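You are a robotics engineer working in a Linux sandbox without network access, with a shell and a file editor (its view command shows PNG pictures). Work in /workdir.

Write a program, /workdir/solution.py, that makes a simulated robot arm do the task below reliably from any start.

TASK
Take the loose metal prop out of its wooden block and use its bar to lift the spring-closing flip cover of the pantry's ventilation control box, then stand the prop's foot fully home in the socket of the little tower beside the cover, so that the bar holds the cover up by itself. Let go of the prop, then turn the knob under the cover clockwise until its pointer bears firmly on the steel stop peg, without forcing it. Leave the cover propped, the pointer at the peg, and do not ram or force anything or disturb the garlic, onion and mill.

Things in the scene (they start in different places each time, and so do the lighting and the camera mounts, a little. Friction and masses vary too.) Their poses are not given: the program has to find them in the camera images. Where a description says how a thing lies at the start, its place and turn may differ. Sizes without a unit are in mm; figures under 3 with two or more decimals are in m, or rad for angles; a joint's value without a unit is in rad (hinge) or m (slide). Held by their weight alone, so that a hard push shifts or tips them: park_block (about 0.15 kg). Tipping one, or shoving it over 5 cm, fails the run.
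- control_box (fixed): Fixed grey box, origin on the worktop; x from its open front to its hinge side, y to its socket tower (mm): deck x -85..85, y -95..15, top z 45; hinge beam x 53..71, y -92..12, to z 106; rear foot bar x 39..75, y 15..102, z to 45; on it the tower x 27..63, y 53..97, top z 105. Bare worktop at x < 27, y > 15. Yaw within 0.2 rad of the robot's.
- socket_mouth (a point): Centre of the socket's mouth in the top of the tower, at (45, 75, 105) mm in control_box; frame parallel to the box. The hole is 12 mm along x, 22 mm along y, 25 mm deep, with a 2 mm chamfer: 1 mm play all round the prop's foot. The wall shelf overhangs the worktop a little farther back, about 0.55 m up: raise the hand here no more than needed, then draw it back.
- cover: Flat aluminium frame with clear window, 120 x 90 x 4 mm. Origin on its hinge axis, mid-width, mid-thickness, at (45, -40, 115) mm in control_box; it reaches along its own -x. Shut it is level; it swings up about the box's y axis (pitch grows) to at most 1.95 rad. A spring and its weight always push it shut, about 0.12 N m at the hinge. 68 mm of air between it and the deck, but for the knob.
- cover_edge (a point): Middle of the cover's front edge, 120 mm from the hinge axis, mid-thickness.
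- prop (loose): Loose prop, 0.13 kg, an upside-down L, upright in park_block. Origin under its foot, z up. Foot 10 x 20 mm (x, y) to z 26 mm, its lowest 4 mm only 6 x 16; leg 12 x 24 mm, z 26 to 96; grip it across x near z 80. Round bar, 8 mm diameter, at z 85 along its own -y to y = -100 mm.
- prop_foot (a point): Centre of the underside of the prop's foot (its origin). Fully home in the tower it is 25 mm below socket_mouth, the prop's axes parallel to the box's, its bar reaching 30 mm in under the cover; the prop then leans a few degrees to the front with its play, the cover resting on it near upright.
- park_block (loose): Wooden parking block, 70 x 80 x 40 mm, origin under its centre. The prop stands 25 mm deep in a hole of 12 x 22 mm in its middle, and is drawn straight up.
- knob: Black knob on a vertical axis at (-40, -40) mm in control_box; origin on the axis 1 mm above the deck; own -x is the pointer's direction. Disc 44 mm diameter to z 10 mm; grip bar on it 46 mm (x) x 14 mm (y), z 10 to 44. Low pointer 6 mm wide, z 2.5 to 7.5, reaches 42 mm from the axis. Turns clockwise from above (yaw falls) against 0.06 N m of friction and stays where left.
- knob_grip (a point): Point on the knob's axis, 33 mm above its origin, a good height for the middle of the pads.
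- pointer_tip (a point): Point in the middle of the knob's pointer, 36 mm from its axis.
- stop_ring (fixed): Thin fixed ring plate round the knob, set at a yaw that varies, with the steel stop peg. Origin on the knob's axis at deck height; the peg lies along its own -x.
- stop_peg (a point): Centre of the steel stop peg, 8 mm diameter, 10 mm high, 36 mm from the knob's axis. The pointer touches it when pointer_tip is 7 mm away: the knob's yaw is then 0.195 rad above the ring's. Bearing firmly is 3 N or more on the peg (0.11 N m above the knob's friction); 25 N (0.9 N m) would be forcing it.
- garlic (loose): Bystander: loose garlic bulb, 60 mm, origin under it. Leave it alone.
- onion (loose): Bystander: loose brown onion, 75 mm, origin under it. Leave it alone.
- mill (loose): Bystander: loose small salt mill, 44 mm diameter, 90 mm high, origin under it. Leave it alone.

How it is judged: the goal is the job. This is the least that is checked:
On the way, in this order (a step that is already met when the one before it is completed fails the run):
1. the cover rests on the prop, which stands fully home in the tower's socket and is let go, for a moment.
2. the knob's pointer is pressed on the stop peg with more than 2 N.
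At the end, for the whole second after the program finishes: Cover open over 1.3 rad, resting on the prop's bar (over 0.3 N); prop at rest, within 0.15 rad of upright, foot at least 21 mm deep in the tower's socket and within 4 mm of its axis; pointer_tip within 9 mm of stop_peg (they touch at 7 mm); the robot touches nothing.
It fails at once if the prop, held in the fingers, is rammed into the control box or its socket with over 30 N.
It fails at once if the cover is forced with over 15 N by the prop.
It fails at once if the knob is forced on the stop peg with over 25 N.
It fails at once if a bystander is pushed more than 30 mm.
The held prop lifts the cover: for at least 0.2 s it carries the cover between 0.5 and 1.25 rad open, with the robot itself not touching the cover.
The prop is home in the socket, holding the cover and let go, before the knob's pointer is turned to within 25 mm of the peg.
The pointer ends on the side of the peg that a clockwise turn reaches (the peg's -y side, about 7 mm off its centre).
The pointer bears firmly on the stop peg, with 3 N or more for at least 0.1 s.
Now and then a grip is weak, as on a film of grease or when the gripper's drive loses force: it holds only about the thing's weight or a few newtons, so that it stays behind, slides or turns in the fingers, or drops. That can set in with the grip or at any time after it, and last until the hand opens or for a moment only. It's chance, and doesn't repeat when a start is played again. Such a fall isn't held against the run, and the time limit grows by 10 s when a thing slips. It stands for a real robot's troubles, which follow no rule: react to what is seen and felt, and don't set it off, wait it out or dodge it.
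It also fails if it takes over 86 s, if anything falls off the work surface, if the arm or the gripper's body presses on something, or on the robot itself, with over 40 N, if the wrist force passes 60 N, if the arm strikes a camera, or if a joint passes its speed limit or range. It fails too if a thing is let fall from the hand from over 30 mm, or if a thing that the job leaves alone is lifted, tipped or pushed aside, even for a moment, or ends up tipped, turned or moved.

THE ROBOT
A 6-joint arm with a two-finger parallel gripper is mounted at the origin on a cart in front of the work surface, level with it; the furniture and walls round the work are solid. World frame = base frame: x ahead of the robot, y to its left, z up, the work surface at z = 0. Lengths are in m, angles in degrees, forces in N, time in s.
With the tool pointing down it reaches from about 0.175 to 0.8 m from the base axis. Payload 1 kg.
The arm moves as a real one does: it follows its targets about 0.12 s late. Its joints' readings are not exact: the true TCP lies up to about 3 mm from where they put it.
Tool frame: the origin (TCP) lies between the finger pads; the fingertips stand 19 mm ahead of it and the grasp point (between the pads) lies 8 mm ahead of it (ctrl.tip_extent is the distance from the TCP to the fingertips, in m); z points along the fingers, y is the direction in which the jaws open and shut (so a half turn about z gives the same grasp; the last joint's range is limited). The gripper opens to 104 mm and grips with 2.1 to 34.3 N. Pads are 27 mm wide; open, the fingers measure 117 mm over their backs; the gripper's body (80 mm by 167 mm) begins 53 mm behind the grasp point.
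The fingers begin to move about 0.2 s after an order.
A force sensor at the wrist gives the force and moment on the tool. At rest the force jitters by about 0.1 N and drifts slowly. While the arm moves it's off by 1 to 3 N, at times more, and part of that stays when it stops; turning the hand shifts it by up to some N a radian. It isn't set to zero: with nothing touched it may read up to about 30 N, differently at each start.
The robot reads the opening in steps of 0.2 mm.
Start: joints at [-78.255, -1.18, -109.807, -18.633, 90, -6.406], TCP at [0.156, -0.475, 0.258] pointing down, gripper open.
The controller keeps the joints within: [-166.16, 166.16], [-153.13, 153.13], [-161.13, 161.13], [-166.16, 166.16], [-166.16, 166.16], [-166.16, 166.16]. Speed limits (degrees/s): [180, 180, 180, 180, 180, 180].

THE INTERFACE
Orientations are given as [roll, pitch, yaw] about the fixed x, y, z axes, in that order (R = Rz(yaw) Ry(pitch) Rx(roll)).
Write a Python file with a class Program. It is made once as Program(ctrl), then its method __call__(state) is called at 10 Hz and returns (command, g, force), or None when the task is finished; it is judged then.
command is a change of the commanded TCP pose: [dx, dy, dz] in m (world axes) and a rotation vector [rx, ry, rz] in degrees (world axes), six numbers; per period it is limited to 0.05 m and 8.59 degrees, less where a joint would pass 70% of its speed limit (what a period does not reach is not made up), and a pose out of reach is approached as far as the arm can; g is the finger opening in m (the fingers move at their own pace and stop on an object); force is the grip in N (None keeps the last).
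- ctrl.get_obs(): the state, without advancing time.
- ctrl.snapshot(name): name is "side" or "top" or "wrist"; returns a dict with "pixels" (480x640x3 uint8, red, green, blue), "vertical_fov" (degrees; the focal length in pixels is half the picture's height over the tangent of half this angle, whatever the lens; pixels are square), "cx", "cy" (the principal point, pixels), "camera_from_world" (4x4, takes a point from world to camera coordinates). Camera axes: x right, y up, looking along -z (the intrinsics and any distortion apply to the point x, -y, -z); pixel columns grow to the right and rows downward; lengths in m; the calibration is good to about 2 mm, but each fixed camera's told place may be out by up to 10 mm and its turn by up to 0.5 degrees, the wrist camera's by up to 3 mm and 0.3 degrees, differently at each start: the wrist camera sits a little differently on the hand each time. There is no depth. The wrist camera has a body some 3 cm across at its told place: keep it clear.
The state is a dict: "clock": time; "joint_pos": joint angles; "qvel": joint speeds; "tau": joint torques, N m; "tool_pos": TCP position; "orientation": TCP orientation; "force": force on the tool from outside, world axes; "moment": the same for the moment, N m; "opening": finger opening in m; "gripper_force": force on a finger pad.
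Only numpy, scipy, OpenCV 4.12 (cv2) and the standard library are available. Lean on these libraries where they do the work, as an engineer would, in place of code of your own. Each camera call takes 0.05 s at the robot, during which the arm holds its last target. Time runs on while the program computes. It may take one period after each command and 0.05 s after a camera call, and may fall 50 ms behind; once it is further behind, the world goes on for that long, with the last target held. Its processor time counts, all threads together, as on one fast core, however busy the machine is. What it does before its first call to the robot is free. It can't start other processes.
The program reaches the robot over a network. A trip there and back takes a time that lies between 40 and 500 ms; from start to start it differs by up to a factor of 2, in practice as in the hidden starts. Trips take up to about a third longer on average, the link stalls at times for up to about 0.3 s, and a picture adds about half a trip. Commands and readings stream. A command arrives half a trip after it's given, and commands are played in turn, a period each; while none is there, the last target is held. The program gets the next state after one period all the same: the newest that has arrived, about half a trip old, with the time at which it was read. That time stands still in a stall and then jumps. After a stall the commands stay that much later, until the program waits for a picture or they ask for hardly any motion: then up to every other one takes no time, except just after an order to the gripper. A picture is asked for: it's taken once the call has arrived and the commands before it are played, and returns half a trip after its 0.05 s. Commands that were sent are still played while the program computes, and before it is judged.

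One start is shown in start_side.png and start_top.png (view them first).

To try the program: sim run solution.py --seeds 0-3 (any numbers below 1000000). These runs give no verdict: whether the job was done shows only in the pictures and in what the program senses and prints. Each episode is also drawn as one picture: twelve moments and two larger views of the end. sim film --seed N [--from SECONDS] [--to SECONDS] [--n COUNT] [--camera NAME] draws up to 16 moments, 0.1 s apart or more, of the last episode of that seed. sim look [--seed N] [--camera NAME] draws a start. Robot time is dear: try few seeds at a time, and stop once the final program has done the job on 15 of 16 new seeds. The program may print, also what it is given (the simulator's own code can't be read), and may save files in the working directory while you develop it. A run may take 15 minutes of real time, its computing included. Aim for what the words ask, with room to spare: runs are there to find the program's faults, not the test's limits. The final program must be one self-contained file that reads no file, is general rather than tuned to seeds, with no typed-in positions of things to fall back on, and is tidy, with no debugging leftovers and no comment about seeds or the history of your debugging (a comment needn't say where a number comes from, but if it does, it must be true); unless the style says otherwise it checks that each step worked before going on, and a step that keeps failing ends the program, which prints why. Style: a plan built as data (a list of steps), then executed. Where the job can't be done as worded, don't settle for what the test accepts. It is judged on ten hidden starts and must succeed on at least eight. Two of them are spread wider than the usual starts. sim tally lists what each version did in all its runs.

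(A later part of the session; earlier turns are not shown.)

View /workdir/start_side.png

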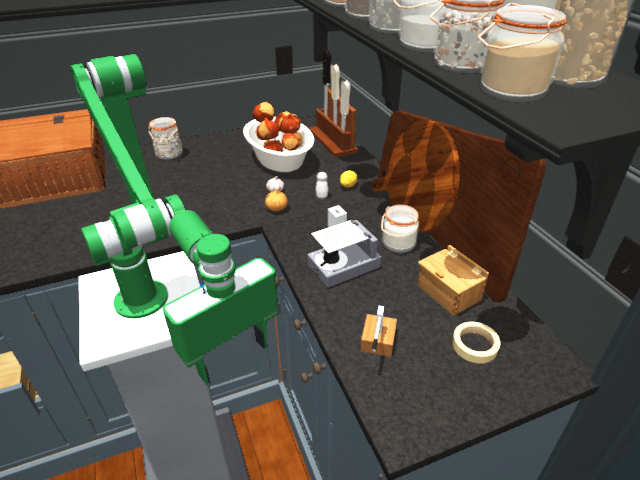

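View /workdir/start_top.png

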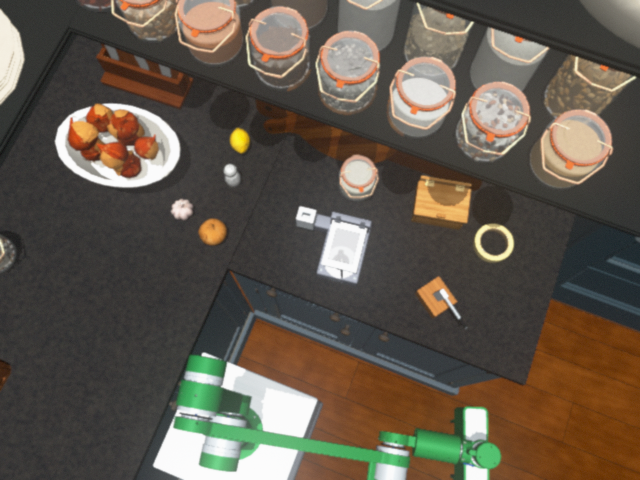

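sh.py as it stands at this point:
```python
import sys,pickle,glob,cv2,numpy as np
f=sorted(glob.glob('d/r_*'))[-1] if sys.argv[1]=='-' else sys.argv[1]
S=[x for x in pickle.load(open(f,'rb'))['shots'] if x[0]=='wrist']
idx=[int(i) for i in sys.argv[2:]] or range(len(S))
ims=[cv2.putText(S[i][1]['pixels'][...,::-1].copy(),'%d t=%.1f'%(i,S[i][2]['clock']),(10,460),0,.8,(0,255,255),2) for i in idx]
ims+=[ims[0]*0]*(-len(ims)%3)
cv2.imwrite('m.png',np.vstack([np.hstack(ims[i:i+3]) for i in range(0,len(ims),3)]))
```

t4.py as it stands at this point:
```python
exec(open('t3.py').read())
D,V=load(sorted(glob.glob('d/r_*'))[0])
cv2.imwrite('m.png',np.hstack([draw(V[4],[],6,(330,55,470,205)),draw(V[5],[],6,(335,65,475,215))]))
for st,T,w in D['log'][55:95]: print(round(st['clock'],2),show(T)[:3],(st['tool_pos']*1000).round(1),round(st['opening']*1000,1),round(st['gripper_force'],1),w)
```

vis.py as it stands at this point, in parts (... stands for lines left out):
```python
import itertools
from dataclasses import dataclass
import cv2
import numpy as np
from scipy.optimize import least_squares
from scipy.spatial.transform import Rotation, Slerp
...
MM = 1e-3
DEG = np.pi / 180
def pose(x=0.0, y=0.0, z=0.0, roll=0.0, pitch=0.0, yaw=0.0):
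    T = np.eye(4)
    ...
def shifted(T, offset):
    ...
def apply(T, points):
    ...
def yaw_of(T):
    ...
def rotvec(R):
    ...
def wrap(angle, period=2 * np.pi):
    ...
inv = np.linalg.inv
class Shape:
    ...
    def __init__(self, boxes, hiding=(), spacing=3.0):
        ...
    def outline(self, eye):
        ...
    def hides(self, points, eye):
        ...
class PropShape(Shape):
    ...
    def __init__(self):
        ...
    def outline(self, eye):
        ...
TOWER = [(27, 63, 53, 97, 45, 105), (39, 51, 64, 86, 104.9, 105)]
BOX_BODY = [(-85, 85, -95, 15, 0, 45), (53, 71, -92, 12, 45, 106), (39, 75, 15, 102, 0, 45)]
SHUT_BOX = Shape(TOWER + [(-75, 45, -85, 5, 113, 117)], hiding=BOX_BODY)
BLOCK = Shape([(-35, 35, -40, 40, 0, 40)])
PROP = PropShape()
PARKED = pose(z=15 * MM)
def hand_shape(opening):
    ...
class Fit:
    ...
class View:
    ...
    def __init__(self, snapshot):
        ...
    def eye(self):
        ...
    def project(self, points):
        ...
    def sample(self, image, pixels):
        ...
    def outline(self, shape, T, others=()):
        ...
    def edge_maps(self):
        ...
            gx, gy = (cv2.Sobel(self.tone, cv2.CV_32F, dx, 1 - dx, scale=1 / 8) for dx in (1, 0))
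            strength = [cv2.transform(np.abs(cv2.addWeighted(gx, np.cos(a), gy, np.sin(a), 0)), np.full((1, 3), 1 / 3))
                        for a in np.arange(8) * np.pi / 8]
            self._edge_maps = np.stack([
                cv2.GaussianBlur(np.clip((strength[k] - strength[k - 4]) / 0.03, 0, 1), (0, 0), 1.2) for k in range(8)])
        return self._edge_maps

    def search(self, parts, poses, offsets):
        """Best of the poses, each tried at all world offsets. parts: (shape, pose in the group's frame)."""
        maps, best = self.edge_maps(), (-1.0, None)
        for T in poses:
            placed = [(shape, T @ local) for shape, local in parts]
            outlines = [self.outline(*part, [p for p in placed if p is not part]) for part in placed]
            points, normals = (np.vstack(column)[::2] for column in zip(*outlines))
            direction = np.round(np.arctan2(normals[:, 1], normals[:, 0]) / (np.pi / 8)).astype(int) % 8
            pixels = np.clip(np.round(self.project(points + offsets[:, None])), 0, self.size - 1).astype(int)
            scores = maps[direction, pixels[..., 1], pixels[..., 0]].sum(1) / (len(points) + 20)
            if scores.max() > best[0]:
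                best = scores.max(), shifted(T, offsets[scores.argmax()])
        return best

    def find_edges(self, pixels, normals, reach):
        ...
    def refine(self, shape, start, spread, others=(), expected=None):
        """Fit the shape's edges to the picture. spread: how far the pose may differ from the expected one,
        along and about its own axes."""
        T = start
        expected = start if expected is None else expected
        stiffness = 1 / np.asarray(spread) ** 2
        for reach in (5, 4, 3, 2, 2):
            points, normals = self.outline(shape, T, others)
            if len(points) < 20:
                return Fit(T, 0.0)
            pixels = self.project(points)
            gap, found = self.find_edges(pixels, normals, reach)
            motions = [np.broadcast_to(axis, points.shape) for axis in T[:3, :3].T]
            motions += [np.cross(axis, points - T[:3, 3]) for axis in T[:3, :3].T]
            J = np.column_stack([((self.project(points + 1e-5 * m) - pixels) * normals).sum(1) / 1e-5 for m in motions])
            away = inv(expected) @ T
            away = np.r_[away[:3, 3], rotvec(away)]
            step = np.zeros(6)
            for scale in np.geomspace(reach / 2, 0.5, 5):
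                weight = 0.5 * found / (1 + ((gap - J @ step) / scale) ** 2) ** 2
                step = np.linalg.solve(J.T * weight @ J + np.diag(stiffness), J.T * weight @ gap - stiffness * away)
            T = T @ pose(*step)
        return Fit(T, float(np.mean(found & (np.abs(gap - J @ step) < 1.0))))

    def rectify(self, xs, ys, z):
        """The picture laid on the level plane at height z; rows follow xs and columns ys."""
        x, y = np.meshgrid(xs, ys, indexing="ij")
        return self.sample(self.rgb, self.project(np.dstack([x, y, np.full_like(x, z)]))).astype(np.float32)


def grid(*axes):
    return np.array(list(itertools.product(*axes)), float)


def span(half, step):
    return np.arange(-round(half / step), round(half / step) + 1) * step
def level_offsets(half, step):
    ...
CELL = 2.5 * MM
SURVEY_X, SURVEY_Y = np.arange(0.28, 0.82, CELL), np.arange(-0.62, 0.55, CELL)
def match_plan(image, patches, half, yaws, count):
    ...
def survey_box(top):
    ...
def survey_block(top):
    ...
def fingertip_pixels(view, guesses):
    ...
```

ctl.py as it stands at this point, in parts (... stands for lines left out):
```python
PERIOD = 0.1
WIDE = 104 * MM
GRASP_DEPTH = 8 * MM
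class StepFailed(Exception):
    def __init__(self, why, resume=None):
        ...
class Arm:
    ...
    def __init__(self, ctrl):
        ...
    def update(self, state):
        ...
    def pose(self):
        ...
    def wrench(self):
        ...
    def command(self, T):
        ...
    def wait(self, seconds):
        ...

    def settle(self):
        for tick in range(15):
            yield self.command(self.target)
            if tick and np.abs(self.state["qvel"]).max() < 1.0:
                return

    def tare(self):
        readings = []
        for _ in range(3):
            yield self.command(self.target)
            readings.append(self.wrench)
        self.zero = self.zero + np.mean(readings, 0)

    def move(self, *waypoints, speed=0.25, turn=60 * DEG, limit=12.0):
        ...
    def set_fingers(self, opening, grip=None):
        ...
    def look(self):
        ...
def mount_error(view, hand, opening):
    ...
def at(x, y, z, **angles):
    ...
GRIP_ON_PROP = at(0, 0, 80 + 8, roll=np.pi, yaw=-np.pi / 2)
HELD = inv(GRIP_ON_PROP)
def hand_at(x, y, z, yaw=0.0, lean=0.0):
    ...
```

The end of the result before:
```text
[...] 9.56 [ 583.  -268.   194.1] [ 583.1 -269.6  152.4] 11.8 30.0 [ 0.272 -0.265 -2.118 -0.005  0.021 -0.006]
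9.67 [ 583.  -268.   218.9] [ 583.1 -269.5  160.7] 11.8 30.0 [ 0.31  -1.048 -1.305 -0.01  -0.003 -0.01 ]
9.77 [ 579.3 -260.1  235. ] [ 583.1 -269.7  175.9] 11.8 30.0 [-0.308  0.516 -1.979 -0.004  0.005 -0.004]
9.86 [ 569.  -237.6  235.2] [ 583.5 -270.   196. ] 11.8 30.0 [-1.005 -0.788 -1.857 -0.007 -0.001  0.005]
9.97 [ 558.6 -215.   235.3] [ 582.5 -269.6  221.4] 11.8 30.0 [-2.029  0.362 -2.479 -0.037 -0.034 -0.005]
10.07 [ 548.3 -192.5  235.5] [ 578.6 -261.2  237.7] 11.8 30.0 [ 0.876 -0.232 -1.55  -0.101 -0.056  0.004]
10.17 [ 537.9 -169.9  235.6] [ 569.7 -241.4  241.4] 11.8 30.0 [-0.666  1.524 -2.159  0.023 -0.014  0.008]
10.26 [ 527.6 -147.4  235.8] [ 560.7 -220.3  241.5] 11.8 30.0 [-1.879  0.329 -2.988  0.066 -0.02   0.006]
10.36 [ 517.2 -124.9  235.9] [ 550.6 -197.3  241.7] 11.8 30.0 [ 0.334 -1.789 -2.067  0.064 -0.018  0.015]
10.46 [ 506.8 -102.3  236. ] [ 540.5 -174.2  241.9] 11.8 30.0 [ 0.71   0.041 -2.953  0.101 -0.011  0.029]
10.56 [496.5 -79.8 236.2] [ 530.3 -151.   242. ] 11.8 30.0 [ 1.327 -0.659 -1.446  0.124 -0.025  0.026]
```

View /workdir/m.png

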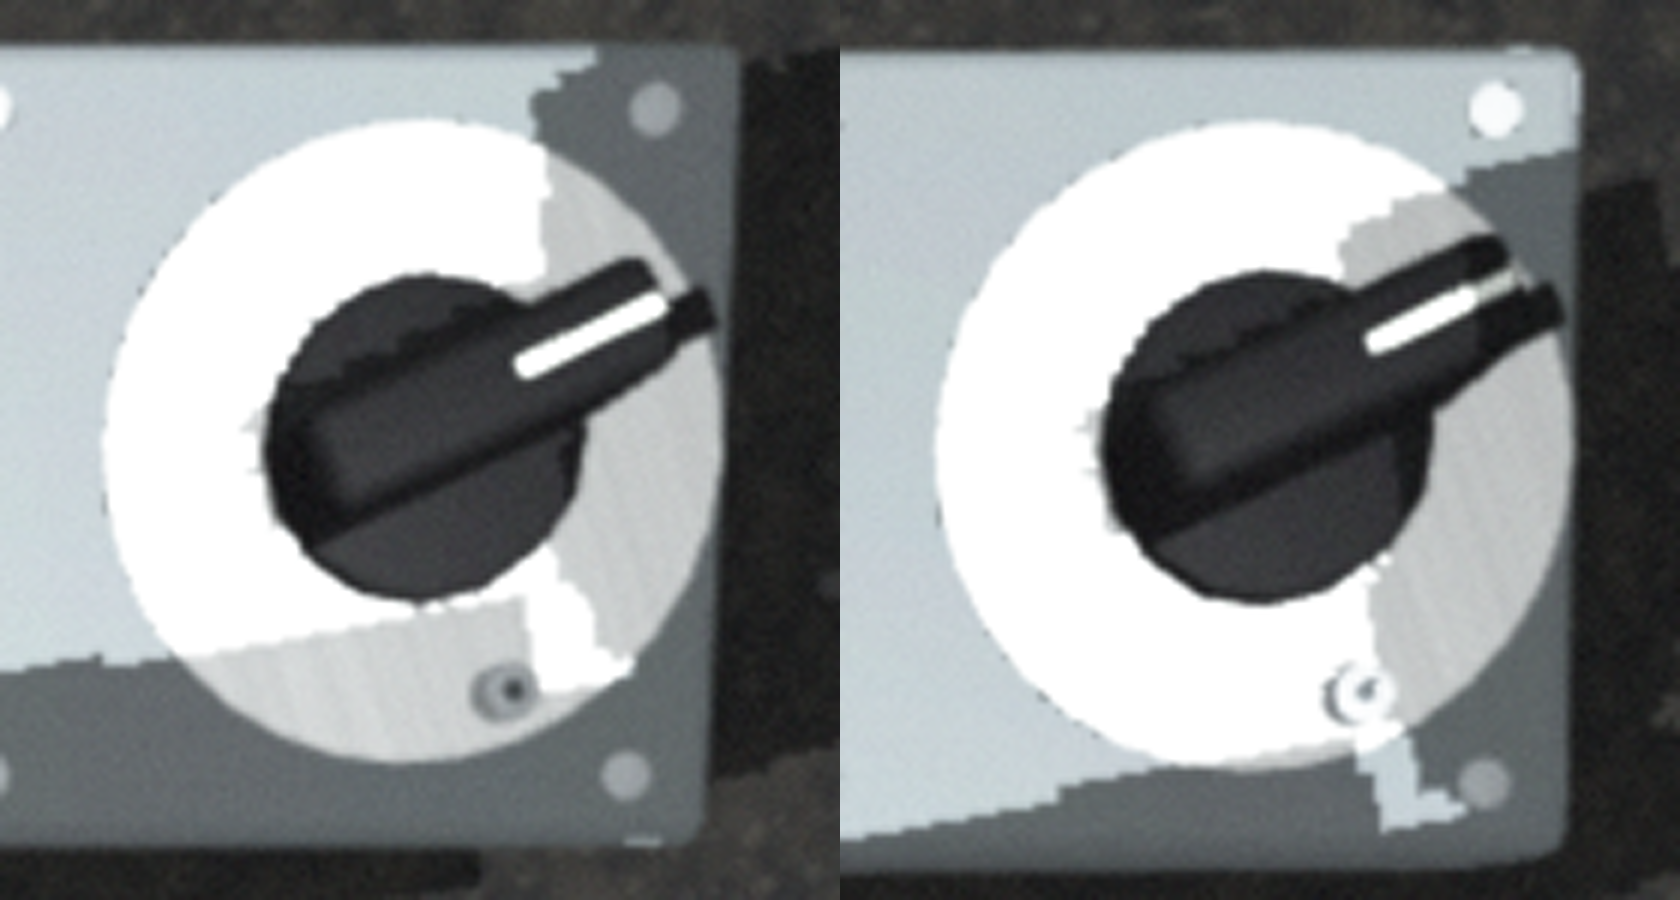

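```bash
cd /workdir; python3 - <<'E'
s=open('vis.py').read()
# direction-balanced scores
s=s.replace("""            direction = np.round(np.arctan2(normals[:, 1], normals[:, 0]) / (np.pi / 8)).astype(int) % 8
""","""            direction, weight = directions(normals)
""").replace("scores = maps[direction, pixels[..., 1], pixels[..., 0]].sum(1) / (len(points) + 20)","scores = maps[direction, pixels[..., 1], pixels[..., 0]] @ weight * len(points) / (len(points) + 20)")
s=s.replace("points, normals = (np.vstack(column)[::2] for column in zip(*outlines))","points, normals = (np.vstack(column)[::thin] for column in zip(*outlines))").replace("def search(self, parts, poses, offsets):","def search(self, parts, poses, offsets, thin=2):")
s=s.replace("return Fit(T, float(np.mean(found & (np.abs(gap - J @ step) < 1.0))))","return Fit(T, float((found & (np.abs(gap - J @ step) < 1.0)) @ directions(normals)[1]))")
s=s.replace('''def grid(*axes):''','''def directions(normals):
    """Which of eight directions each normal has, and weights that keep rare directions from being outvoted."""
    direction = np.round(np.arctan2(normals[:, 1], normals[:, 0]) / (np.pi / 8)).astype(int) % 8
    weight = 1 / np.sqrt(((normals @ normals.T) ** 8).sum(1) + 5)
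    return direction, weight / max(weight.sum(), 1e-9)


def grid(*axes):''')
s=s.replace('''TOWER = [''','''class KnobShape(Shape):
    """The knob's pointer, grip bar and white stripe, with the rims of its disc and of the ring plate under it."""

    def __init__(self):
        super().__init__([(-42, -22, -3, 3, 2.5, 7.5), (-22.5, 22.5, -6.7, 6.7, 10, 43.5), (-22, -3, -1.2, 1.2, 43.8, 44.2)],
                         hiding=[(-15, 15, -15, 15, 0, 10)], spacing=2.0)
        angle = np.linspace(0, 2 * np.pi, 60, endpoint=False)
        for radius, z in ((21.5, 5), (44, 0)):
            rim = np.column_stack([radius * np.cos(angle), radius * np.sin(angle), np.full_like(angle, z)]) * MM
            self.points = np.vstack([self.points, rim])
            self.tangents = np.vstack([self.tangents, np.column_stack([-np.sin(angle), np.cos(angle), 0 * angle])])


KNOB = KnobShape()
TOWER = [''')
open('vis.py','w').write(s)
s=open('ctl.py').read()
s=s.replace('''    def tare(self):''','''    def resync(self):
        """Take the reading at rest, with nothing touched, for the commanded pose."""
        yield from self.settle()
        yield from self.wait(0.3)
        self.target = self.pose

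    def tare(self):''')
open('ctl.py','w').write(s)
E
cat > job0.py <<'E'

FREE=np.eye(4)
class Program:
    def __init__(s,ctrl):
        s.arm=Arm(ctrl); s.g=s.run(); s.held=HELD
    def __call__(s,st):
        s.arm.update(st); return next(s.g,None)
    def inhand(s):
        a=s.arm; v=a.look(); N=a.pose@s.held
        f=v.refine(PROP,N,[.001,.005,.005,.1,.01,.01]); s.held=inv(a.pose)@f.pose
        print(a.state['clock'],'held',round(f.support,2),show(at(0,0,-80)@inv(HELD)@s.held@at(0,0,80)),a.state['opening'],a.state['gripper_force'])
        return v,f
    def run(s):
        a=s.arm
        top=View(a.ctrl.snapshot('top')); B=survey_box(top)[1]; K=survey_block(top)[1]
        yield from a.move(B@hand_at(0,65,200,-np.pi/2),speed=.35); yield from a.resync()
        v=a.look(); print('mount',a.mount_error*1000)
        sc,T=v.search([(SHUT_BOX,np.eye(4))],[B@pose(yaw=x) for x in span(.06,.02)],level_offsets(.02,.002))
        f=v.refine(SHUT_BOX,T,[.01,.01,.003,.003,.003,.1]);B=f.pose;print('box',show(B),f.support)
        yield from a.move(K@hand_at(-35,10,165,-np.pi/2),speed=.3); yield from a.settle()
        v=a.look()
        sc,T=v.search([(BLOCK,np.eye(4))],[K@pose(yaw=x) for x in span(.12,.04)],level_offsets(.02,.002))
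        f=v.refine(BLOCK,T,[.01,.01,.002,.003,.003,.1],[(PROP,T@PARKED)]);K=f.pose;print('block',show(K),f.support)
        sc,T=v.search([(PROP,np.eye(4))],[K@PARKED@pose(roll=r,pitch=p) for r in np.arange(-.02,.13,.02) for p in span(.04,.02)],level_offsets(.001,.001))
        f=v.refine(PROP,T,[.001,.001,.001,.05,.05,.05],[(BLOCK,K)]);P=f.pose;print('prop',show(inv(K)@P),f.support)
        U=K@PARKED; roll=rotvec(inv(U)@P)[0]
        G=U@at(0,0,13)@pose(roll=roll)@at(0,0,-13)@GRIP_ON_PROP
        a.opening=.045
        yield from a.move(shifted(G,[0,0,.04]),G,speed=.1); yield from a.settle(); yield from a.tare()
        yield from a.set_fingers(0,30); print('grip',a.state['opening'],a.state['gripper_force'],a.wrench)
        yield from a.move(U@GRIP_ON_PROP,shifted(U@GRIP_ON_PROP,[0,0,.04]),speed=.035,turn=15*DEG); yield from a.settle()
        s.inhand()
        bar=lambda x,z: B@at(x,75,z-85)@inv(s.held)
        up=a.target.copy();up[2,3]=.235
        yield from a.move(up,bar(-93,232),bar(-93,99),speed=.2);yield from a.settle()
        s.inhand()
        yield from a.move(bar(-55,99),speed=.1)
        arc=[bar(45-r*np.cos(t),115+r*np.sin(t)) for t,r in zip(np.linspace(-.1,np.pi/2,16),np.linspace(100,88,16))]
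        yield from a.move(*arc[:8],speed=.06); yield from a.settle();s.inhand()
        yield from a.move(*arc[8:],speed=.06); yield from a.settle()
        v,f=s.inhand()
        g=v.refine(Shape(TOWER,hiding=BOX_BODY),B,[.002,.002,.001,.001,.001,.003],[(PROP,f.pose)]);print('tower',show(inv(B)@g.pose@at(45,75,105)),g.support)
        yield from a.move(bar(45,196),speed=.03); yield from a.settle()
        yield from a.tare()
        z=196
        while z>158 and np.linalg.norm(a.wrench[:3])<6:
            z-=1 if z>168 else .5
            yield a.command(bar(45,z)); print(z,show(inv(B)@a.pose@s.held)[:3],a.wrench.round(2))
        yield from a.settle();print(z,show(inv(B)@a.pose@s.held)[:3],a.wrench.round(2))
        s.inhand()
        if (inv(B)@a.pose@s.held)[2,3]>.084: return
        yield from a.set_fingers(.05); print(a.wrench)
        a.look()
        yield from a.move(shifted(a.target,[0,0,.045]),speed=.1); yield from a.settle(); a.look(); a.opening=WIDE
        VIEW=B@hand_at(-65,-20,135,0,25*DEG)
        yield from a.move(B@hand_at(-50,60,210,-80*DEG),B@hand_at(-80,0,195,-15*DEG,15*DEG),VIEW); yield from a.settle()
        for stroke in range(2):
            v=a.look(); A=B@at(-40,-40,46)
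            sc,T=v.search([(KNOB,FREE)],[A@pose(yaw=y) for y in np.arange(-1.8,1.5,.07)],level_offsets(.003,.0015))
            f=v.refine(KNOB,T,[.003,.003,.001,.002,.002,.1]); ky=yaw_of(inv(B)@f.pose); print('knob',show(inv(B)@f.pose),sc,f.support)
            A=f.pose@pose(yaw=-ky); h=lambda y: A@hand_at(0,0,33,y,25*DEG); y0=ky+stroke*np.pi/2
            a.opening=(.045,.075)[stroke]
            yield from a.move(h(y0)@at(0,0,-40),h(y0),speed=.1); yield from a.settle(); yield from a.tare()
            yield from a.set_fingers(0,20)
            y=y0
            def pr():
                w=a.wrench; r=apply(a.pose,[0,0,-.15])-A[:3,3]; t=(w[3:]+np.cross(r,w[:3]))[2]
                print(round(y/DEG,1),round(yaw_of(inv(B)@a.pose)/DEG,1),round(a.state['opening']*1000,1),w,round(t,3),round(-w[3:]@a.pose[:3,2],3),a.state['tau'][5].round(3)); return t
            while y>-45*DEG and pr()<.35:
                y-=(3,1)[stroke]*DEG; yield a.command(h(y))
            for i in range(6):
                yield a.command(h(y));pr()
            yield from a.set_fingers(a.state['opening']+.03)
            yield from a.move(h(y)@at(0,0,-40),speed=.1);a.opening=WIDE
            yield from a.move(VIEW); yield from a.settle()
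        a.look()
E
cat vis.py ctl.py job0.py dbg.py > dev.py; sim run dev.py --seeds 0; python3 sh.py -
```

View /workdir/m.png

```text
seed 0: ran (48.33 s, 0.71 s of it while the program computed)
  peaks (forces smoothed over 0.04 s; joint_speed as a share of its limit): {'wrist_N': 14.81, 'joint_speed': 0.56}
  printed:
    LOG /workdir/d/r_1799220858910.pkl
    mount [ 1.457 -0.327  1.222]
    box [516.4 -42.1   0.1   0.   -0.  -10.3] 0.843351955475908
    block [ 581.3 -261.2    2.3   -0.    -0.    10.1] 0.8506978579367545
    prop [ 0.2  1.3 14.7  5.7  0.2 -0.5] 0.6798148134556473
    grip 0.011808 29.988374412059784 [ 0.118 -0.173 -0.048 -0.001 -0.001  0.003]
    10.3417 held 0.62 [-0.3 -0.9 -2.3  0.9 -0.2 -0.2] 0.011808 29.99994993209839
    14.2917 held 0.82 [ 0.1 -0.8 -6.1  1.6 -0.2  0.2] 0.011808 30.000205636024475
    17.2917 held 0.67 [-0.1 -0.6 -6.1  1.7 -0.3  0.3] 0.011808 30.00124454498291
    19.4833 held 0.76 [-0.  -0.6 -6.3  1.7 -0.2  0.3] 0.011808 30.001384913921356
    tower [ 44.4  75.3 105.   -0.   -0.    0. ] 0.7444103853776194
    195 [ 45.1  74.9 111.1] [ 0.18  0.05  0.17  0.01 -0.01  0.  ]
    194 [ 45.2  74.8 110.7] [-0.25 -0.15  0.11 -0.    0.01  0.  ]
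    193 [ 45.1  74.8 109.8] [-0.37 -0.09  0.09 -0.01  0.03  0.  ]
    192 [ 45.1  74.8 108.7] [-0.53 -0.09  0.2  -0.01  0.03 -0.01]
    191 [ 45.1  74.8 107.9] [-0.03  0.05  0.04 -0.    0.03 -0.01]
    190 [ 45.1  74.8 106.7] [-0.18  0.13  0.62  0.01  0.03 -0.01]
    189 [ 45.1  74.8 105.7] [-0.38  0.8   0.04  0.    0.04 -0.01]
    188 [ 45.1  74.8 104.8] [-0.66  0.48  0.28 -0.    0.04 -0.01]
    187 [ 45.1  74.8 103.8] [-0.83  0.53 -0.12  0.    0.04 -0.01]
    186 [ 45.1  74.8 102.8] [-0.37  0.26 -0.28 -0.    0.04 -0.01]
    185 [ 45.1  74.9 101.8] [-0.32  0.62 -0.27  0.01  0.05 -0.02]
    184 [ 45.1  74.9 100.8] [-0.33  0.92  0.3   0.01  0.05 -0.01]
    183 [45.1 74.9 99.8] [-0.52 -0.07  0.14 -0.02  0.06 -0.02]
    182 [45.1 75.  98.8] [-0.97  0.28  0.36  0.    0.07 -0.02]
    181 [45.1 75.  97.8] [-0.63  0.15  0.49 -0.    0.07 -0.02]
    180 [45.1 75.  97.2] [-0.74  0.39 -0.14 -0.    0.07 -0.02]
    179 [45.1 75.  97.2] [-0.74  0.39 -0.14 -0.    0.07 -0.02]
    178 [45.  74.9 95.1] [-0.59  0.53  0.17  0.    0.08 -0.02]
    177 [45.1 75.  94.9] [-0.78  0.18  0.5   0.    0.08 -0.02]
    176 [45.1 75.  94.1] [-0.81  0.27  0.31 -0.    0.08 -0.03]
    175 [45.1 74.9 93. ] [-0.81  0.07  0.35 -0.01  0.09 -0.04]
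    174 [45.1 75.  92.2] [-0.64  0.06 -0.01 -0.    0.08 -0.03]
    173 [45.1 75.  91.1] [-0.56  0.86  0.3   0.01  0.09 -0.04]
    172 [45.1 75.  90. ] [-1.19  0.31  0.31 -0.02  0.1  -0.04]
    171 [45.1 75.  89.1] [-1.12 -0.03  0.56 -0.02  0.11 -0.04]
    170 [45.1 75.  88.1] [-1.5   0.38 -0.1   0.    0.12 -0.04]
    169 [45.1 75.  87.1] [-1.33  0.11  0.29 -0.    0.14 -0.04]
    168 [45.1 75.  86.1] [-1.01  0.22  0.31 -0.01  0.13 -0.05]
    167.5 [45.1 75.  85.1] [-0.82  0.53  0.42  0.    0.13 -0.06]
    167.0 [45.1 75.  84. ] [-0.2   0.09  0.58 -0.02  0.13 -0.06]
    166.5 [45.  75.  83.1] [-1.96 -0.23  0.62 -0.02  0.16 -0.07]
    166.0 [45.1 75.  82.5] [-1.05  0.26  0.52 -0.01  0.15 -0.07]
    165.5 [45.1 75.  82. ] [-1.04  0.14  0.13 -0.    0.16 -0.07]
    165.0 [45.1 75.  81.5] [-1.23  0.25  0.11 -0.01  0.16 -0.07]
    164.5 [45.1 75.  81.2] [-1.13  0.26 -0.3  -0.01  0.16 -0.06]
    164.0 [45.1 75.  81.2] [-1.13  0.26 -0.3  -0.01  0.16 -0.06]
    163.5 [45.1 75.  81.2] [-1.13  0.26 -0.3  -0.01  0.16 -0.06]
    163.0 [45.7 75.  80.6] [-2.65 -0.03  3.87 -0.01  0.59 -0.07]
    162.5 [45.8 75.  80.6] [-4.29  0.01  6.23  0.01  0.98 -0.07]
    162.5 [46.1 75.  80.6] [-7.63  0.53  9.91  0.05  1.67 -0.08]
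    24.9167 held 0.73 [-0.1 -0.6 -6.2  1.6 -0.1  0.2] 0.011808 30.080860555171967
    [ 1.339 -0.211  1.326 -0.042 -0.234  0.114]
    knob [-40.5 -40.4  45.3  -0.   -0.   25.5] 0.6281716807617653 0.7685364506673434
    25.5 25.3 13.9 [-1.381 -1.203  1.282 -0.088  0.271 -0.005] 0.048 0.002 -0.063
    22.5 25.3 13.9 [-1.507 -1.336  1.158 -0.1    0.243 -0.007] 0.052 0.008 -0.068
    19.5 25.0 13.9 [-4.712 -0.669  2.069  0.097  0.729  0.139] 0.101 0.01 0.056
    16.5 22.8 13.9 [-4.379  0.073  1.567  0.118  0.716  0.148] 0.078 0.021 0.072
    13.5 20.2 13.9 [-3.773  0.479  2.095  0.145  0.729  0.142] 0.065 0.016 0.058
    10.5 17.0 13.9 [-3.135  0.111  1.516  0.172  0.747  0.133] 0.1 0.012 0.092
    7.5 14.0 13.9 [-3.434 -0.219  1.911  0.212  0.747  0.134] 0.132 0.012 0.073
    4.5 11.0 13.9 [-4.423 -0.287  2.468  0.233  0.765  0.138] 0.152 0.023 0.066
    1.5 8.3 13.9 [-5.051 -0.096  2.125  0.274  0.769  0.141] 0.157 0.024 0.076
    -1.5 5.0 13.9 [-3.39   0.958  1.802  0.293  0.72   0.14 ] 0.096 0.032 0.076
    -4.5 2.0 13.9 [-1.151 -0.463  0.306  0.194  0.213  0.108] 0.149 0.03 0.088
    -7.5 -0.7 13.9 [ 1.324 -1.126  1.125  0.223  0.172  0.125] 0.183 0.035 0.086
    -10.5 -4.0 13.9 [ 0.35  -0.955  0.744  0.265  0.187  0.137] 0.193 0.035 0.083
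    -13.5 -6.7 13.9 [-0.244 -0.952  0.837  0.308  0.157  0.154] 0.22 0.035 0.079
    -16.5 -10.0 13.9 [ 0.136 -0.721 -0.016  0.347  0.178  0.16 ] 0.202 0.033 0.106
    -19.5 -12.7 13.9 [-2.035 -0.55   1.237  0.396  0.327  0.159] 0.245 0.043 0.105
    -22.5 -15.7 13.9 [-2.987 -0.059  3.197  0.471  0.481  0.145] 0.235 0.041 0.104
    -25.5 -19.0 13.9 [-3.718 -0.372  4.572  0.502  0.493  0.131] 0.273 0.034 0.117
    -28.5 -21.7 13.9 [-2.582  1.189  5.36   0.531  0.471  0.135] 0.159 0.037 0.095
    -31.5 -25.0 13.9 [-3.812  0.52   4.942  0.566  0.461  0.139] 0.257 0.042 0.112
    -34.5 -28.0 13.9 [-2.697  0.464  5.145  0.599  0.456  0.14 ] 0.226 0.046 0.111
    -37.5 -30.7 13.9 [-2.917  1.342  5.189  0.617  0.445  0.138] 0.197 0.05 0.121
    -40.5 -34.0 13.9 [-2.86   1.086  4.502  0.642  0.425  0.132] 0.213 0.049 0.113
    -43.5 -37.0 13.9 [-2.837  0.862  3.7    0.688  0.433  0.134] 0.233 0.057 0.118
    -46.5 -43.0 13.9 [-2.808  0.454  5.098  0.729  0.384  0.12 ] 0.252 0.053 0.089
    -46.5 -45.4 13.9 [-2.656  0.376  4.66   0.737  0.361  0.105] 0.237 0.044 0.083
    -46.5 -46.2 13.9 [-2.182  0.133  3.987  0.72   0.268  0.121] 0.237 0.035 0.102
    -46.5 -46.5 13.9 [-1.347  0.     3.902  0.725  0.15   0.156] 0.231 0.025 0.082
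    -46.5 -46.5 13.9 [-0.644 -0.206  3.504  0.701  0.059  0.19 ] 0.234 0.03 0.071
    -46.5 -46.5 13.9 [-0.436 -0.366  2.766  0.68  -0.026  0.209] 0.247 0.022 0.076
    knob [-40.1 -40.4  45.1  -0.   -0.  -46.2] 0.5909277944076639 0.8200575002367594
    43.8 43.7 45.9 [ 0.874 -0.687 -0.371 -0.02   0.028 -0.01 ] 0.06 -0.008 0.054
    42.8 43.7 45.9 [ 0.985 -0.558 -0.486  0.011  0.046  0.015] 0.082 -0.001 0.051
    41.8 43.2 45.9 [-1.757  0.055  0.681  0.128  0.425  0.153] 0.086 -0.004 0.06
    40.8 42.4 45.9 [-0.096  0.675 -0.23   0.11   0.339  0.123] 0.082 -0.004 0.073
    39.8 41.5 45.9 [-0.015 -0.641 -0.573  0.076  0.28   0.093] 0.129 -0.005 0.073
    38.8 40.5 45.9 [ 0.28  -0.155 -1.046  0.06   0.202  0.078] 0.096 0.006 0.065
    37.8 39.5 45.9 [ 0.77  -0.682 -1.222  0.051  0.131  0.05 ] 0.115 -0.0 0.053
    36.8 38.6 45.9 [ 1.306 -0.761 -1.473  0.027  0.077  0.029] 0.115 0.001 0.055
    35.8 37.6 45.9 [ 2.188 -0.624 -1.562  0.025  0.001  0.004] 0.108 -0.006 0.061
    34.8 36.6 45.9 [ 3.017  0.1   -2.057  0.037 -0.056  0.009] 0.093 0.005 0.079
    33.8 35.7 45.9 [ 2.887  0.01  -2.782  0.009 -0.102 -0.014] 0.068 0.002 0.052
    32.8 34.6 45.9 [ 3.123 -0.428 -2.541  0.013 -0.159 -0.023] 0.089 0.001 0.087
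    31.8 33.7 45.9 [ 3.633 -0.382 -2.684  0.002 -0.211 -0.036] 0.084 0.002 0.065
    30.8 32.7 45.9 [ 4.189 -0.68  -2.921  0.016 -0.262 -0.044] 0.105 -0.004 0.045
    29.8 31.8 45.9 [ 3.255 -2.169 -1.883  0.011 -0.104  0.384] 0.598 0.36 0.463
    29.8 31.0 45.9 [ 4.79  -2.71  -4.231 -0.244 -0.346  0.679] 0.96 0.763 0.895
    29.8 30.5 45.9 [ 5.446 -2.78  -4.497 -0.288 -0.423  0.759] 1.055 0.862 0.98
    29.8 30.3 45.9 [ 5.241 -3.168 -4.453 -0.291 -0.417  0.78 ] 1.096 0.882 1.026
    29.8 30.3 45.9 [ 5.414 -3.019 -4.584 -0.295 -0.405  0.807] 1.117 0.906 1.008
    29.8 30.3 45.9 [ 5.156 -3.238 -4.419 -0.296 -0.405  0.809] 1.127 0.908 1.018
    29.8 30.3 45.9 [ 5.312 -3.142 -4.486 -0.296 -0.401  0.809] 1.124 0.907 1.016
seed 0 drawn, picture: /workdir/pics/film_9_0.png
1 run
```

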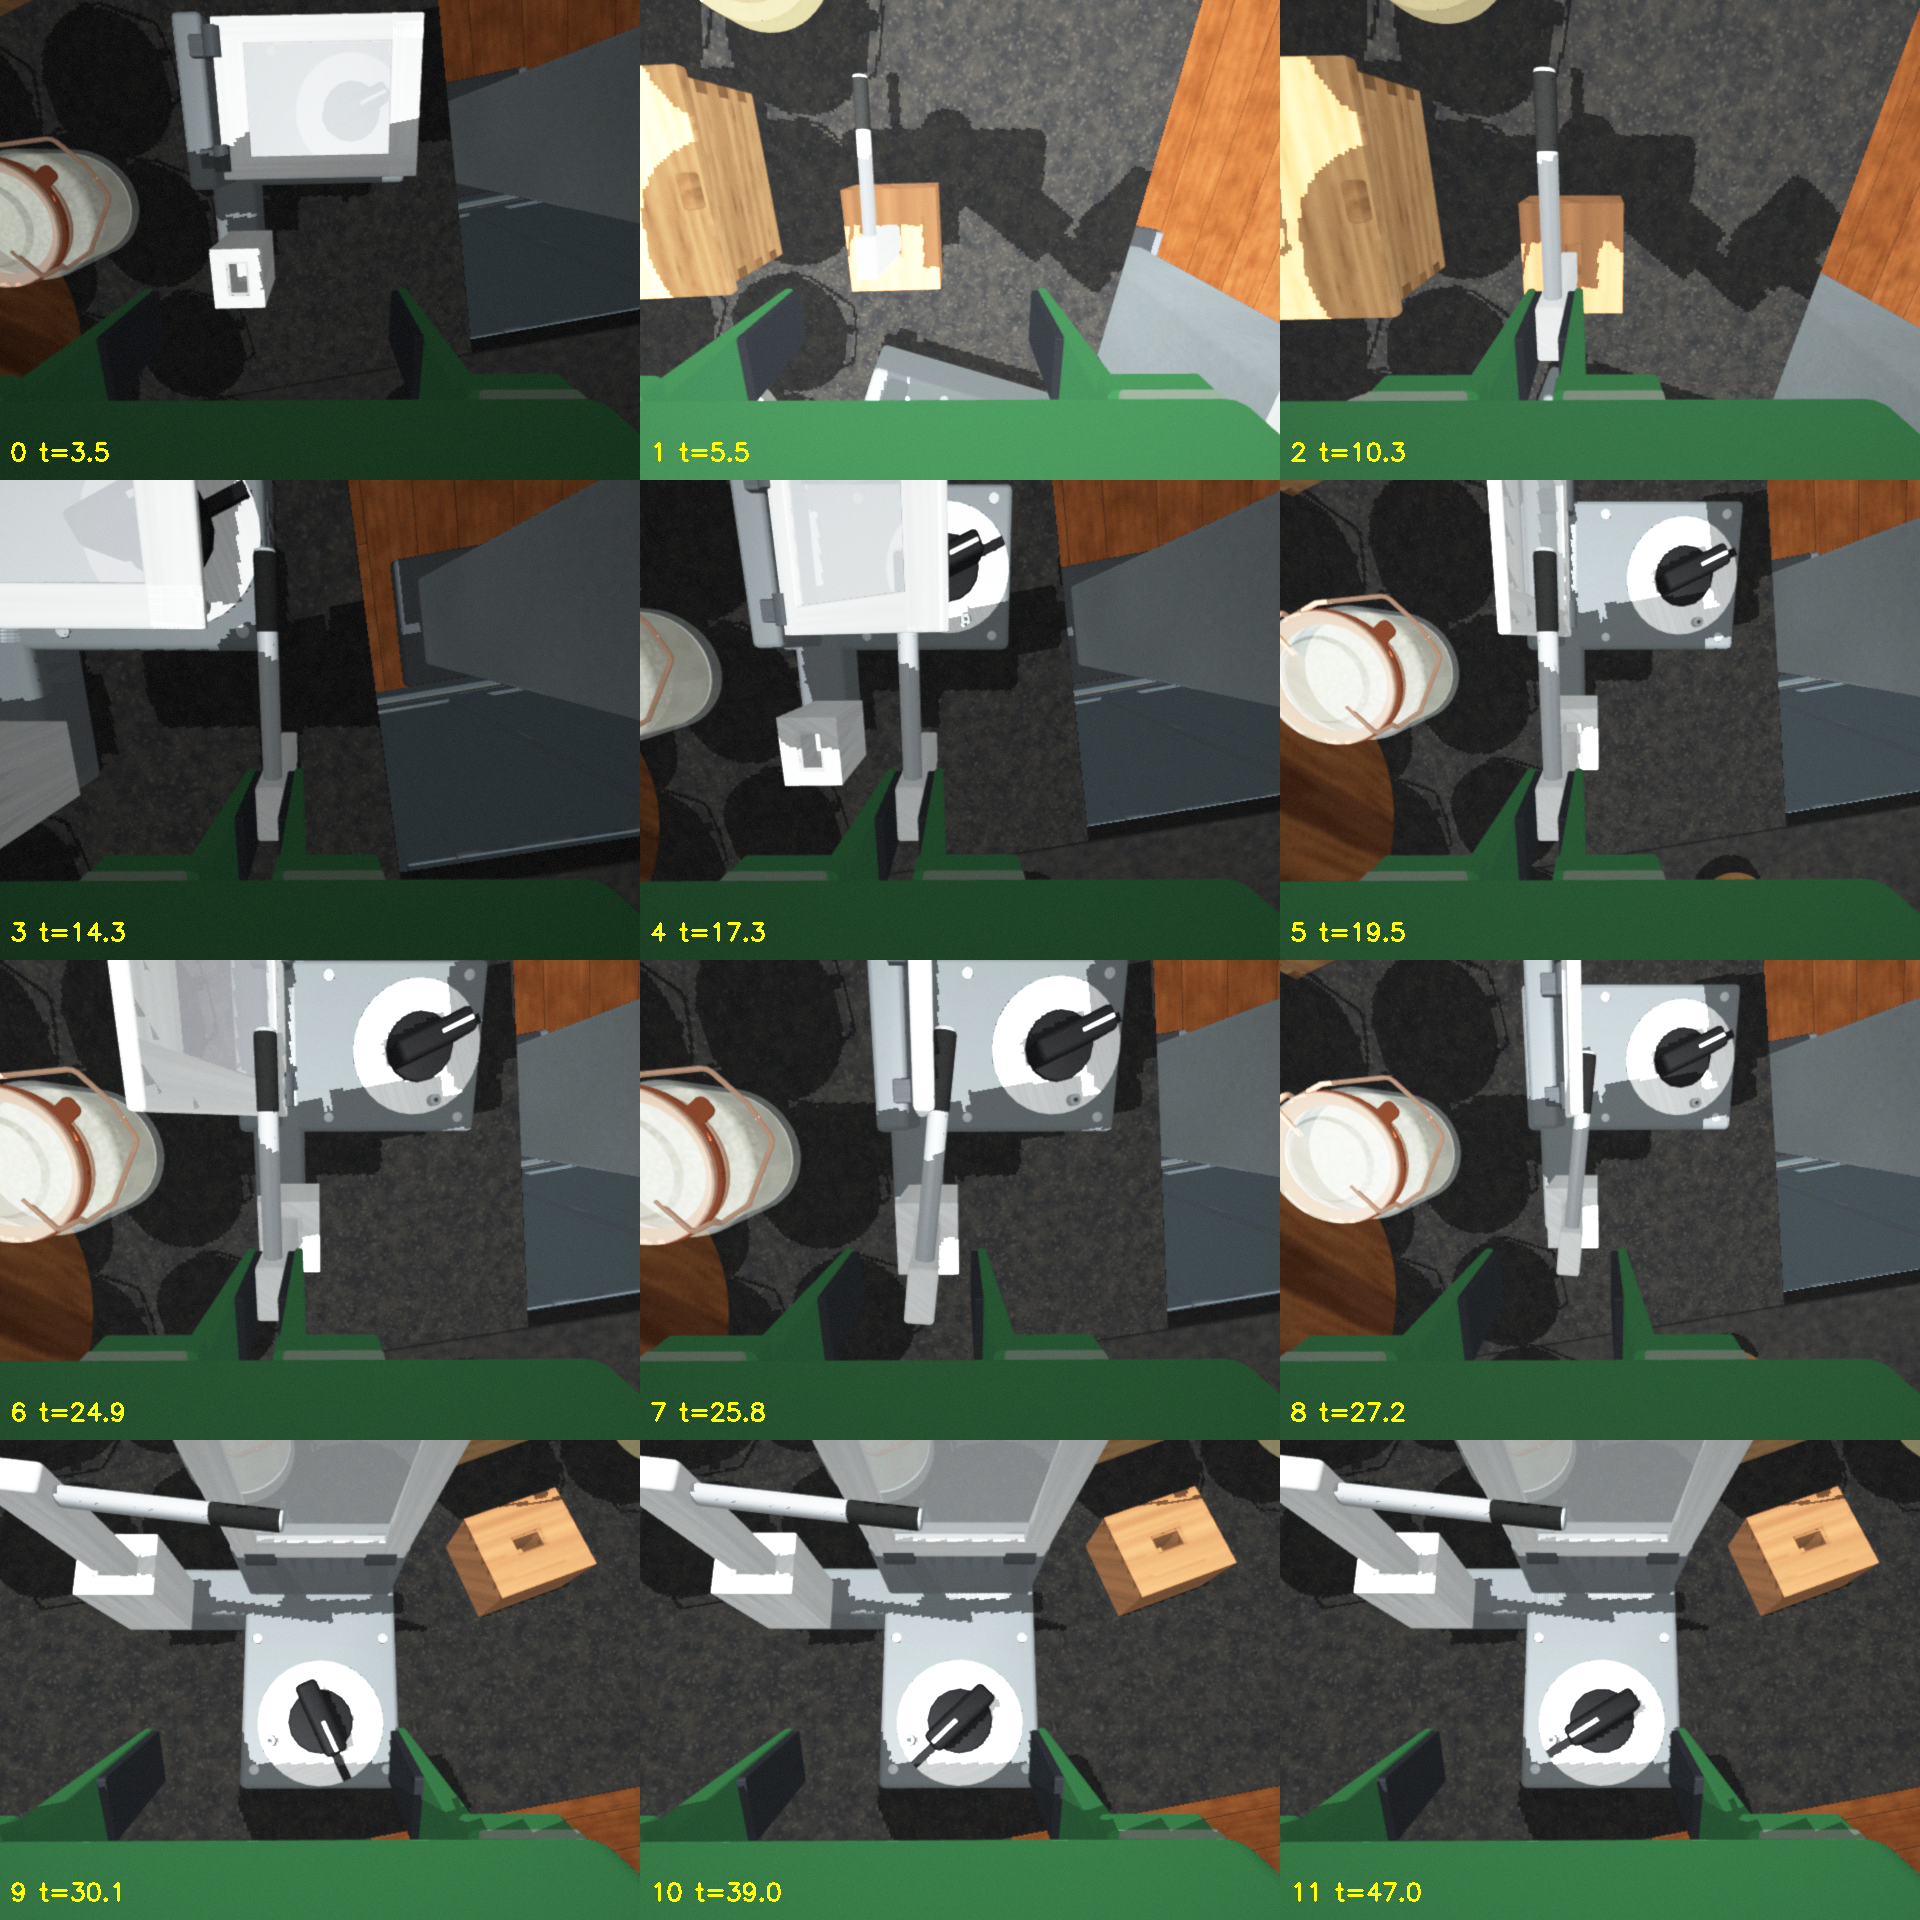

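```bash
cd /workdir; cat > t4.py <<'E'
exec(open('t3.py').read())
D,V=load(sorted(glob.glob('d/r_*'))[1])
cv2.imwrite('m.png',np.hstack([draw(V[i],[],5,(250,210,390,360)) for i in (9,10,11)]))
for st,T,w in D['log'][66:98]: print(round(st['clock'],2),show(T),show(tool(st)),round(st['opening']*1000,1),round(st['gripper_force'],1),w)
E
python3 t4.py; sim tally | tail -3
```

View /workdir/m.png

```text
7.49 [ 582.6 -268.5  105.  -180.     5.7  -79.9] [ 582.7 -268.6  105.1 -180.     5.7  -79.9] 44.9 0.0 [-0.014 -0.05  -0.113 -0.009 -0.003 -0.001]
7.59 [ 582.6 -268.5  105.  -180.     5.7  -79.9] [ 582.7 -268.6  105.1 -180.     5.7  -79.9] 44.9 0.0 [ 0.082 -0.036 -0.211  0.001 -0.008  0.007]
7.69 [ 582.6 -268.5  105.  -180.     5.7  -79.9] [ 582.7 -268.6  105.  -180.     5.7  -79.9] 41.7 0.0 [ 0.368  0.193 -0.212 -0.004 -0.008  0.011]
7.78 [ 582.6 -268.5  105.  -180.     5.7  -79.9] [ 582.7 -268.6  105.  -180.     5.7  -79.9] 20.7 0.0 [ 0.226  0.091 -0.526 -0.001 -0.015  0.004]
7.89 [ 582.6 -268.5  105.  -180.     5.7  -79.9] [ 582.7 -268.6  105.  -180.     5.7  -79.9] 11.8 30.0 [ 0.281 -0.062  0.069  0.004 -0.003  0.008]
7.99 [ 582.6 -268.4  105.  -180.     5.6  -79.9] [ 582.7 -268.6  105.  -180.     5.7  -79.9] 11.8 30.0 [ 0.118 -0.173 -0.048 -0.001 -0.001  0.003]
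8.08 [ 582.4 -267.7  105.  -180.     5.1  -79.9] [ 582.7 -268.6  105.  -180.     5.7  -79.9] 11.8 30.0 [ 0.293 -0.036 -0.02  -0.001 -0.007  0.01 ]
8.19 [ 582.2 -266.5  105.1 -180.     4.1  -79.9] [ 582.7 -268.6  105.  -180.     5.7  -79.9] 11.8 30.0 [-0.277  0.301  1.094  0.058  0.109  0.015]
8.28 [ 581.9 -264.8  105.1 -180.     2.8  -79.9] [ 582.9 -268.4  104.9 -179.9    5.5  -80.1] 11.8 30.0 [-1.48   0.824  3.751  0.309  0.399  0.043]
8.38 [ 581.6 -263.   105.2 -180.     1.4  -79.9] [ 583.  -267.6  104.9 -179.8    5.   -80. ] 11.8 30.0 [-1.617  0.381  3.97   0.26   0.286  0.032]
8.49 [ 581.3 -261.2  105.4 -180.    -0.   -79.9] [ 582.7 -265.9  104.9 -179.9    3.8  -80. ] 11.8 30.0 [-0.796  0.523  3.407  0.232  0.178  0.024]
8.59 [ 581.3 -261.2  108.7 -180.    -0.   -79.9] [ 582.4 -263.8  104.9 -180.     2.4  -79.8] 11.8 30.0 [-0.271 -0.129  1.589  0.136  0.069  0.027]
8.68 [ 581.3 -261.2  112.  -180.    -0.   -79.9] [ 582.1 -261.8  104.9  180.     1.1  -79.7] 11.8 30.0 [ 0.255 -0.74   0.87   0.069 -0.064  0.033]
8.79 [ 581.3 -261.2  115.3 -180.    -0.   -79.9] [ 581.2 -259.5  104.9  179.8    0.4  -79.7] 11.8 30.0 [ 0.85  -0.079 -1.529  0.088 -0.05   0.038]
8.89 [ 581.3 -261.2  118.7 -180.    -0.   -79.9] [ 580.6 -259.5  107.1  179.8    0.2  -79.8] 11.8 30.0 [-0.275 -0.58  -1.611  0.143  0.001  0.039]
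8.98 [ 581.3 -261.2  122.  -180.    -0.   -79.9] [ 580.  -259.5  109.8  179.7    0.2  -79.8] 11.8 30.0 [-0.44  -0.989 -1.512  0.098 -0.014  0.042]
9.09 [ 581.3 -261.2  125.3 -180.    -0.   -79.9] [ 580.5 -259.9  114.3  179.8    0.1  -79.8] 11.8 30.0 [-1.515 -0.008 -1.318  0.169  0.127  0.037]
9.18 [ 581.3 -261.2  128.7 -180.    -0.   -79.9] [ 580.8 -260.3  118.   179.9    0.1  -79.8] 11.8 30.0 [-0.044 -0.405 -1.329  0.146  0.018  0.04 ]
9.28 [ 581.3 -261.2  132.  -180.    -0.   -79.9] [ 581.  -260.8  122.   180.     0.1  -79.8] 11.8 30.0 [ 0.146 -0.266 -1.435  0.143  0.014  0.038]
9.39 [ 581.3 -261.2  135.3 -180.    -0.   -79.9] [ 581.1 -261.   125.9  180.     0.   -79.9] 11.8 30.0 [-0.779 -0.11  -1.459  0.144  0.03   0.047]
9.45 [ 581.3 -261.2  138.7 -180.    -0.   -79.9] [ 581.2 -261.1  127.9  180.     0.   -79.9] 11.8 30.0 [-0.122 -0.039 -1.279  0.143  0.028  0.036]
9.59 [ 581.3 -261.2  141.7 -180.    -0.   -79.9] [ 581.2 -261.2  132.8 -180.     0.   -79.9] 11.8 30.0 [ 0.578 -0.314 -1.097  0.151  0.031  0.04 ]
9.68 [ 581.3 -261.2  143.9 -180.    -0.   -79.9] [ 581.3 -261.3  135.9 -180.     0.   -79.9] 11.8 30.0 [ 0.301 -0.564 -1.433  0.138  0.027  0.039]
9.79 [ 581.3 -261.2  145.1 -180.    -0.   -79.9] [ 581.3 -261.3  139.5 -180.     0.   -79.9] 11.8 30.0 [-0.476  0.154 -1.582  0.148  0.032  0.042]
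9.89 [ 581.3 -261.2  145.3 -180.    -0.   -79.9] [ 581.4 -261.3  142.3 -180.     0.   -79.9] 11.8 30.0 [-0.853 -0.337 -1.563  0.137  0.029  0.039]
9.99 [ 581.3 -261.2  145.3 -180.    -0.   -79.9] [ 581.4 -261.3  144.2 -180.     0.   -79.9] 11.8 30.0 [-0.603  0.169 -1.801  0.135  0.039  0.037]
10.09 [ 581.3 -261.2  145.3 -180.    -0.   -79.9] [ 581.3 -261.3  145.  -180.     0.   -79.9] 11.8 30.0 [-0.14   0.086 -1.451  0.152  0.027  0.044]
10.19 [ 581.3 -261.2  147.  -180.    -0.   -79.9] [ 581.3 -261.2  145.2 -180.     0.   -79.9] 11.8 30.0 [ 0.043  0.    -1.651  0.146  0.021  0.047]
10.44 [ 581.3 -261.2  153.4 -180.    -0.   -79.9] [ 581.3 -261.2  145.3 -180.     0.   -79.9] 11.8 30.0 [-0.027  0.282 -1.451  0.146  0.023  0.04 ]
10.54 [ 581.3 -261.2  166.4 -180.    -0.   -79.9] [ 581.2 -261.2  145.9  180.     0.   -79.9] 11.8 30.0 [ 0.398 -0.196 -1.583  0.143  0.021  0.042]
10.64 [ 581.3 -261.2  184.2 -180.    -0.   -79.9] [ 581.  -261.1  149.4  180.     0.1  -79.9] 11.8 30.0 [ 0.521 -1.617 -2.048  0.131  0.005  0.039]
10.74 [ 581.3 -261.2  203.7 -180.    -0.   -79.9] [ 581.1 -261.2  158.3  180.     0.1  -79.9] 11.8 30.0 [ 0.566 -1.057 -1.433  0.152  0.026  0.035]
version 4, dev.py: 1 runs, on seeds 0; peak wrist force 12 N, highest fall 31 mm, largest shift of a thing to be left alone 2 mm
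version 5, dev.py: 1 runs, on seeds 0; peak wrist force 15 N, highest fall 0 mm, largest shift of a thing to be left alone 2 mm
The program as it stands hasn't run.
```

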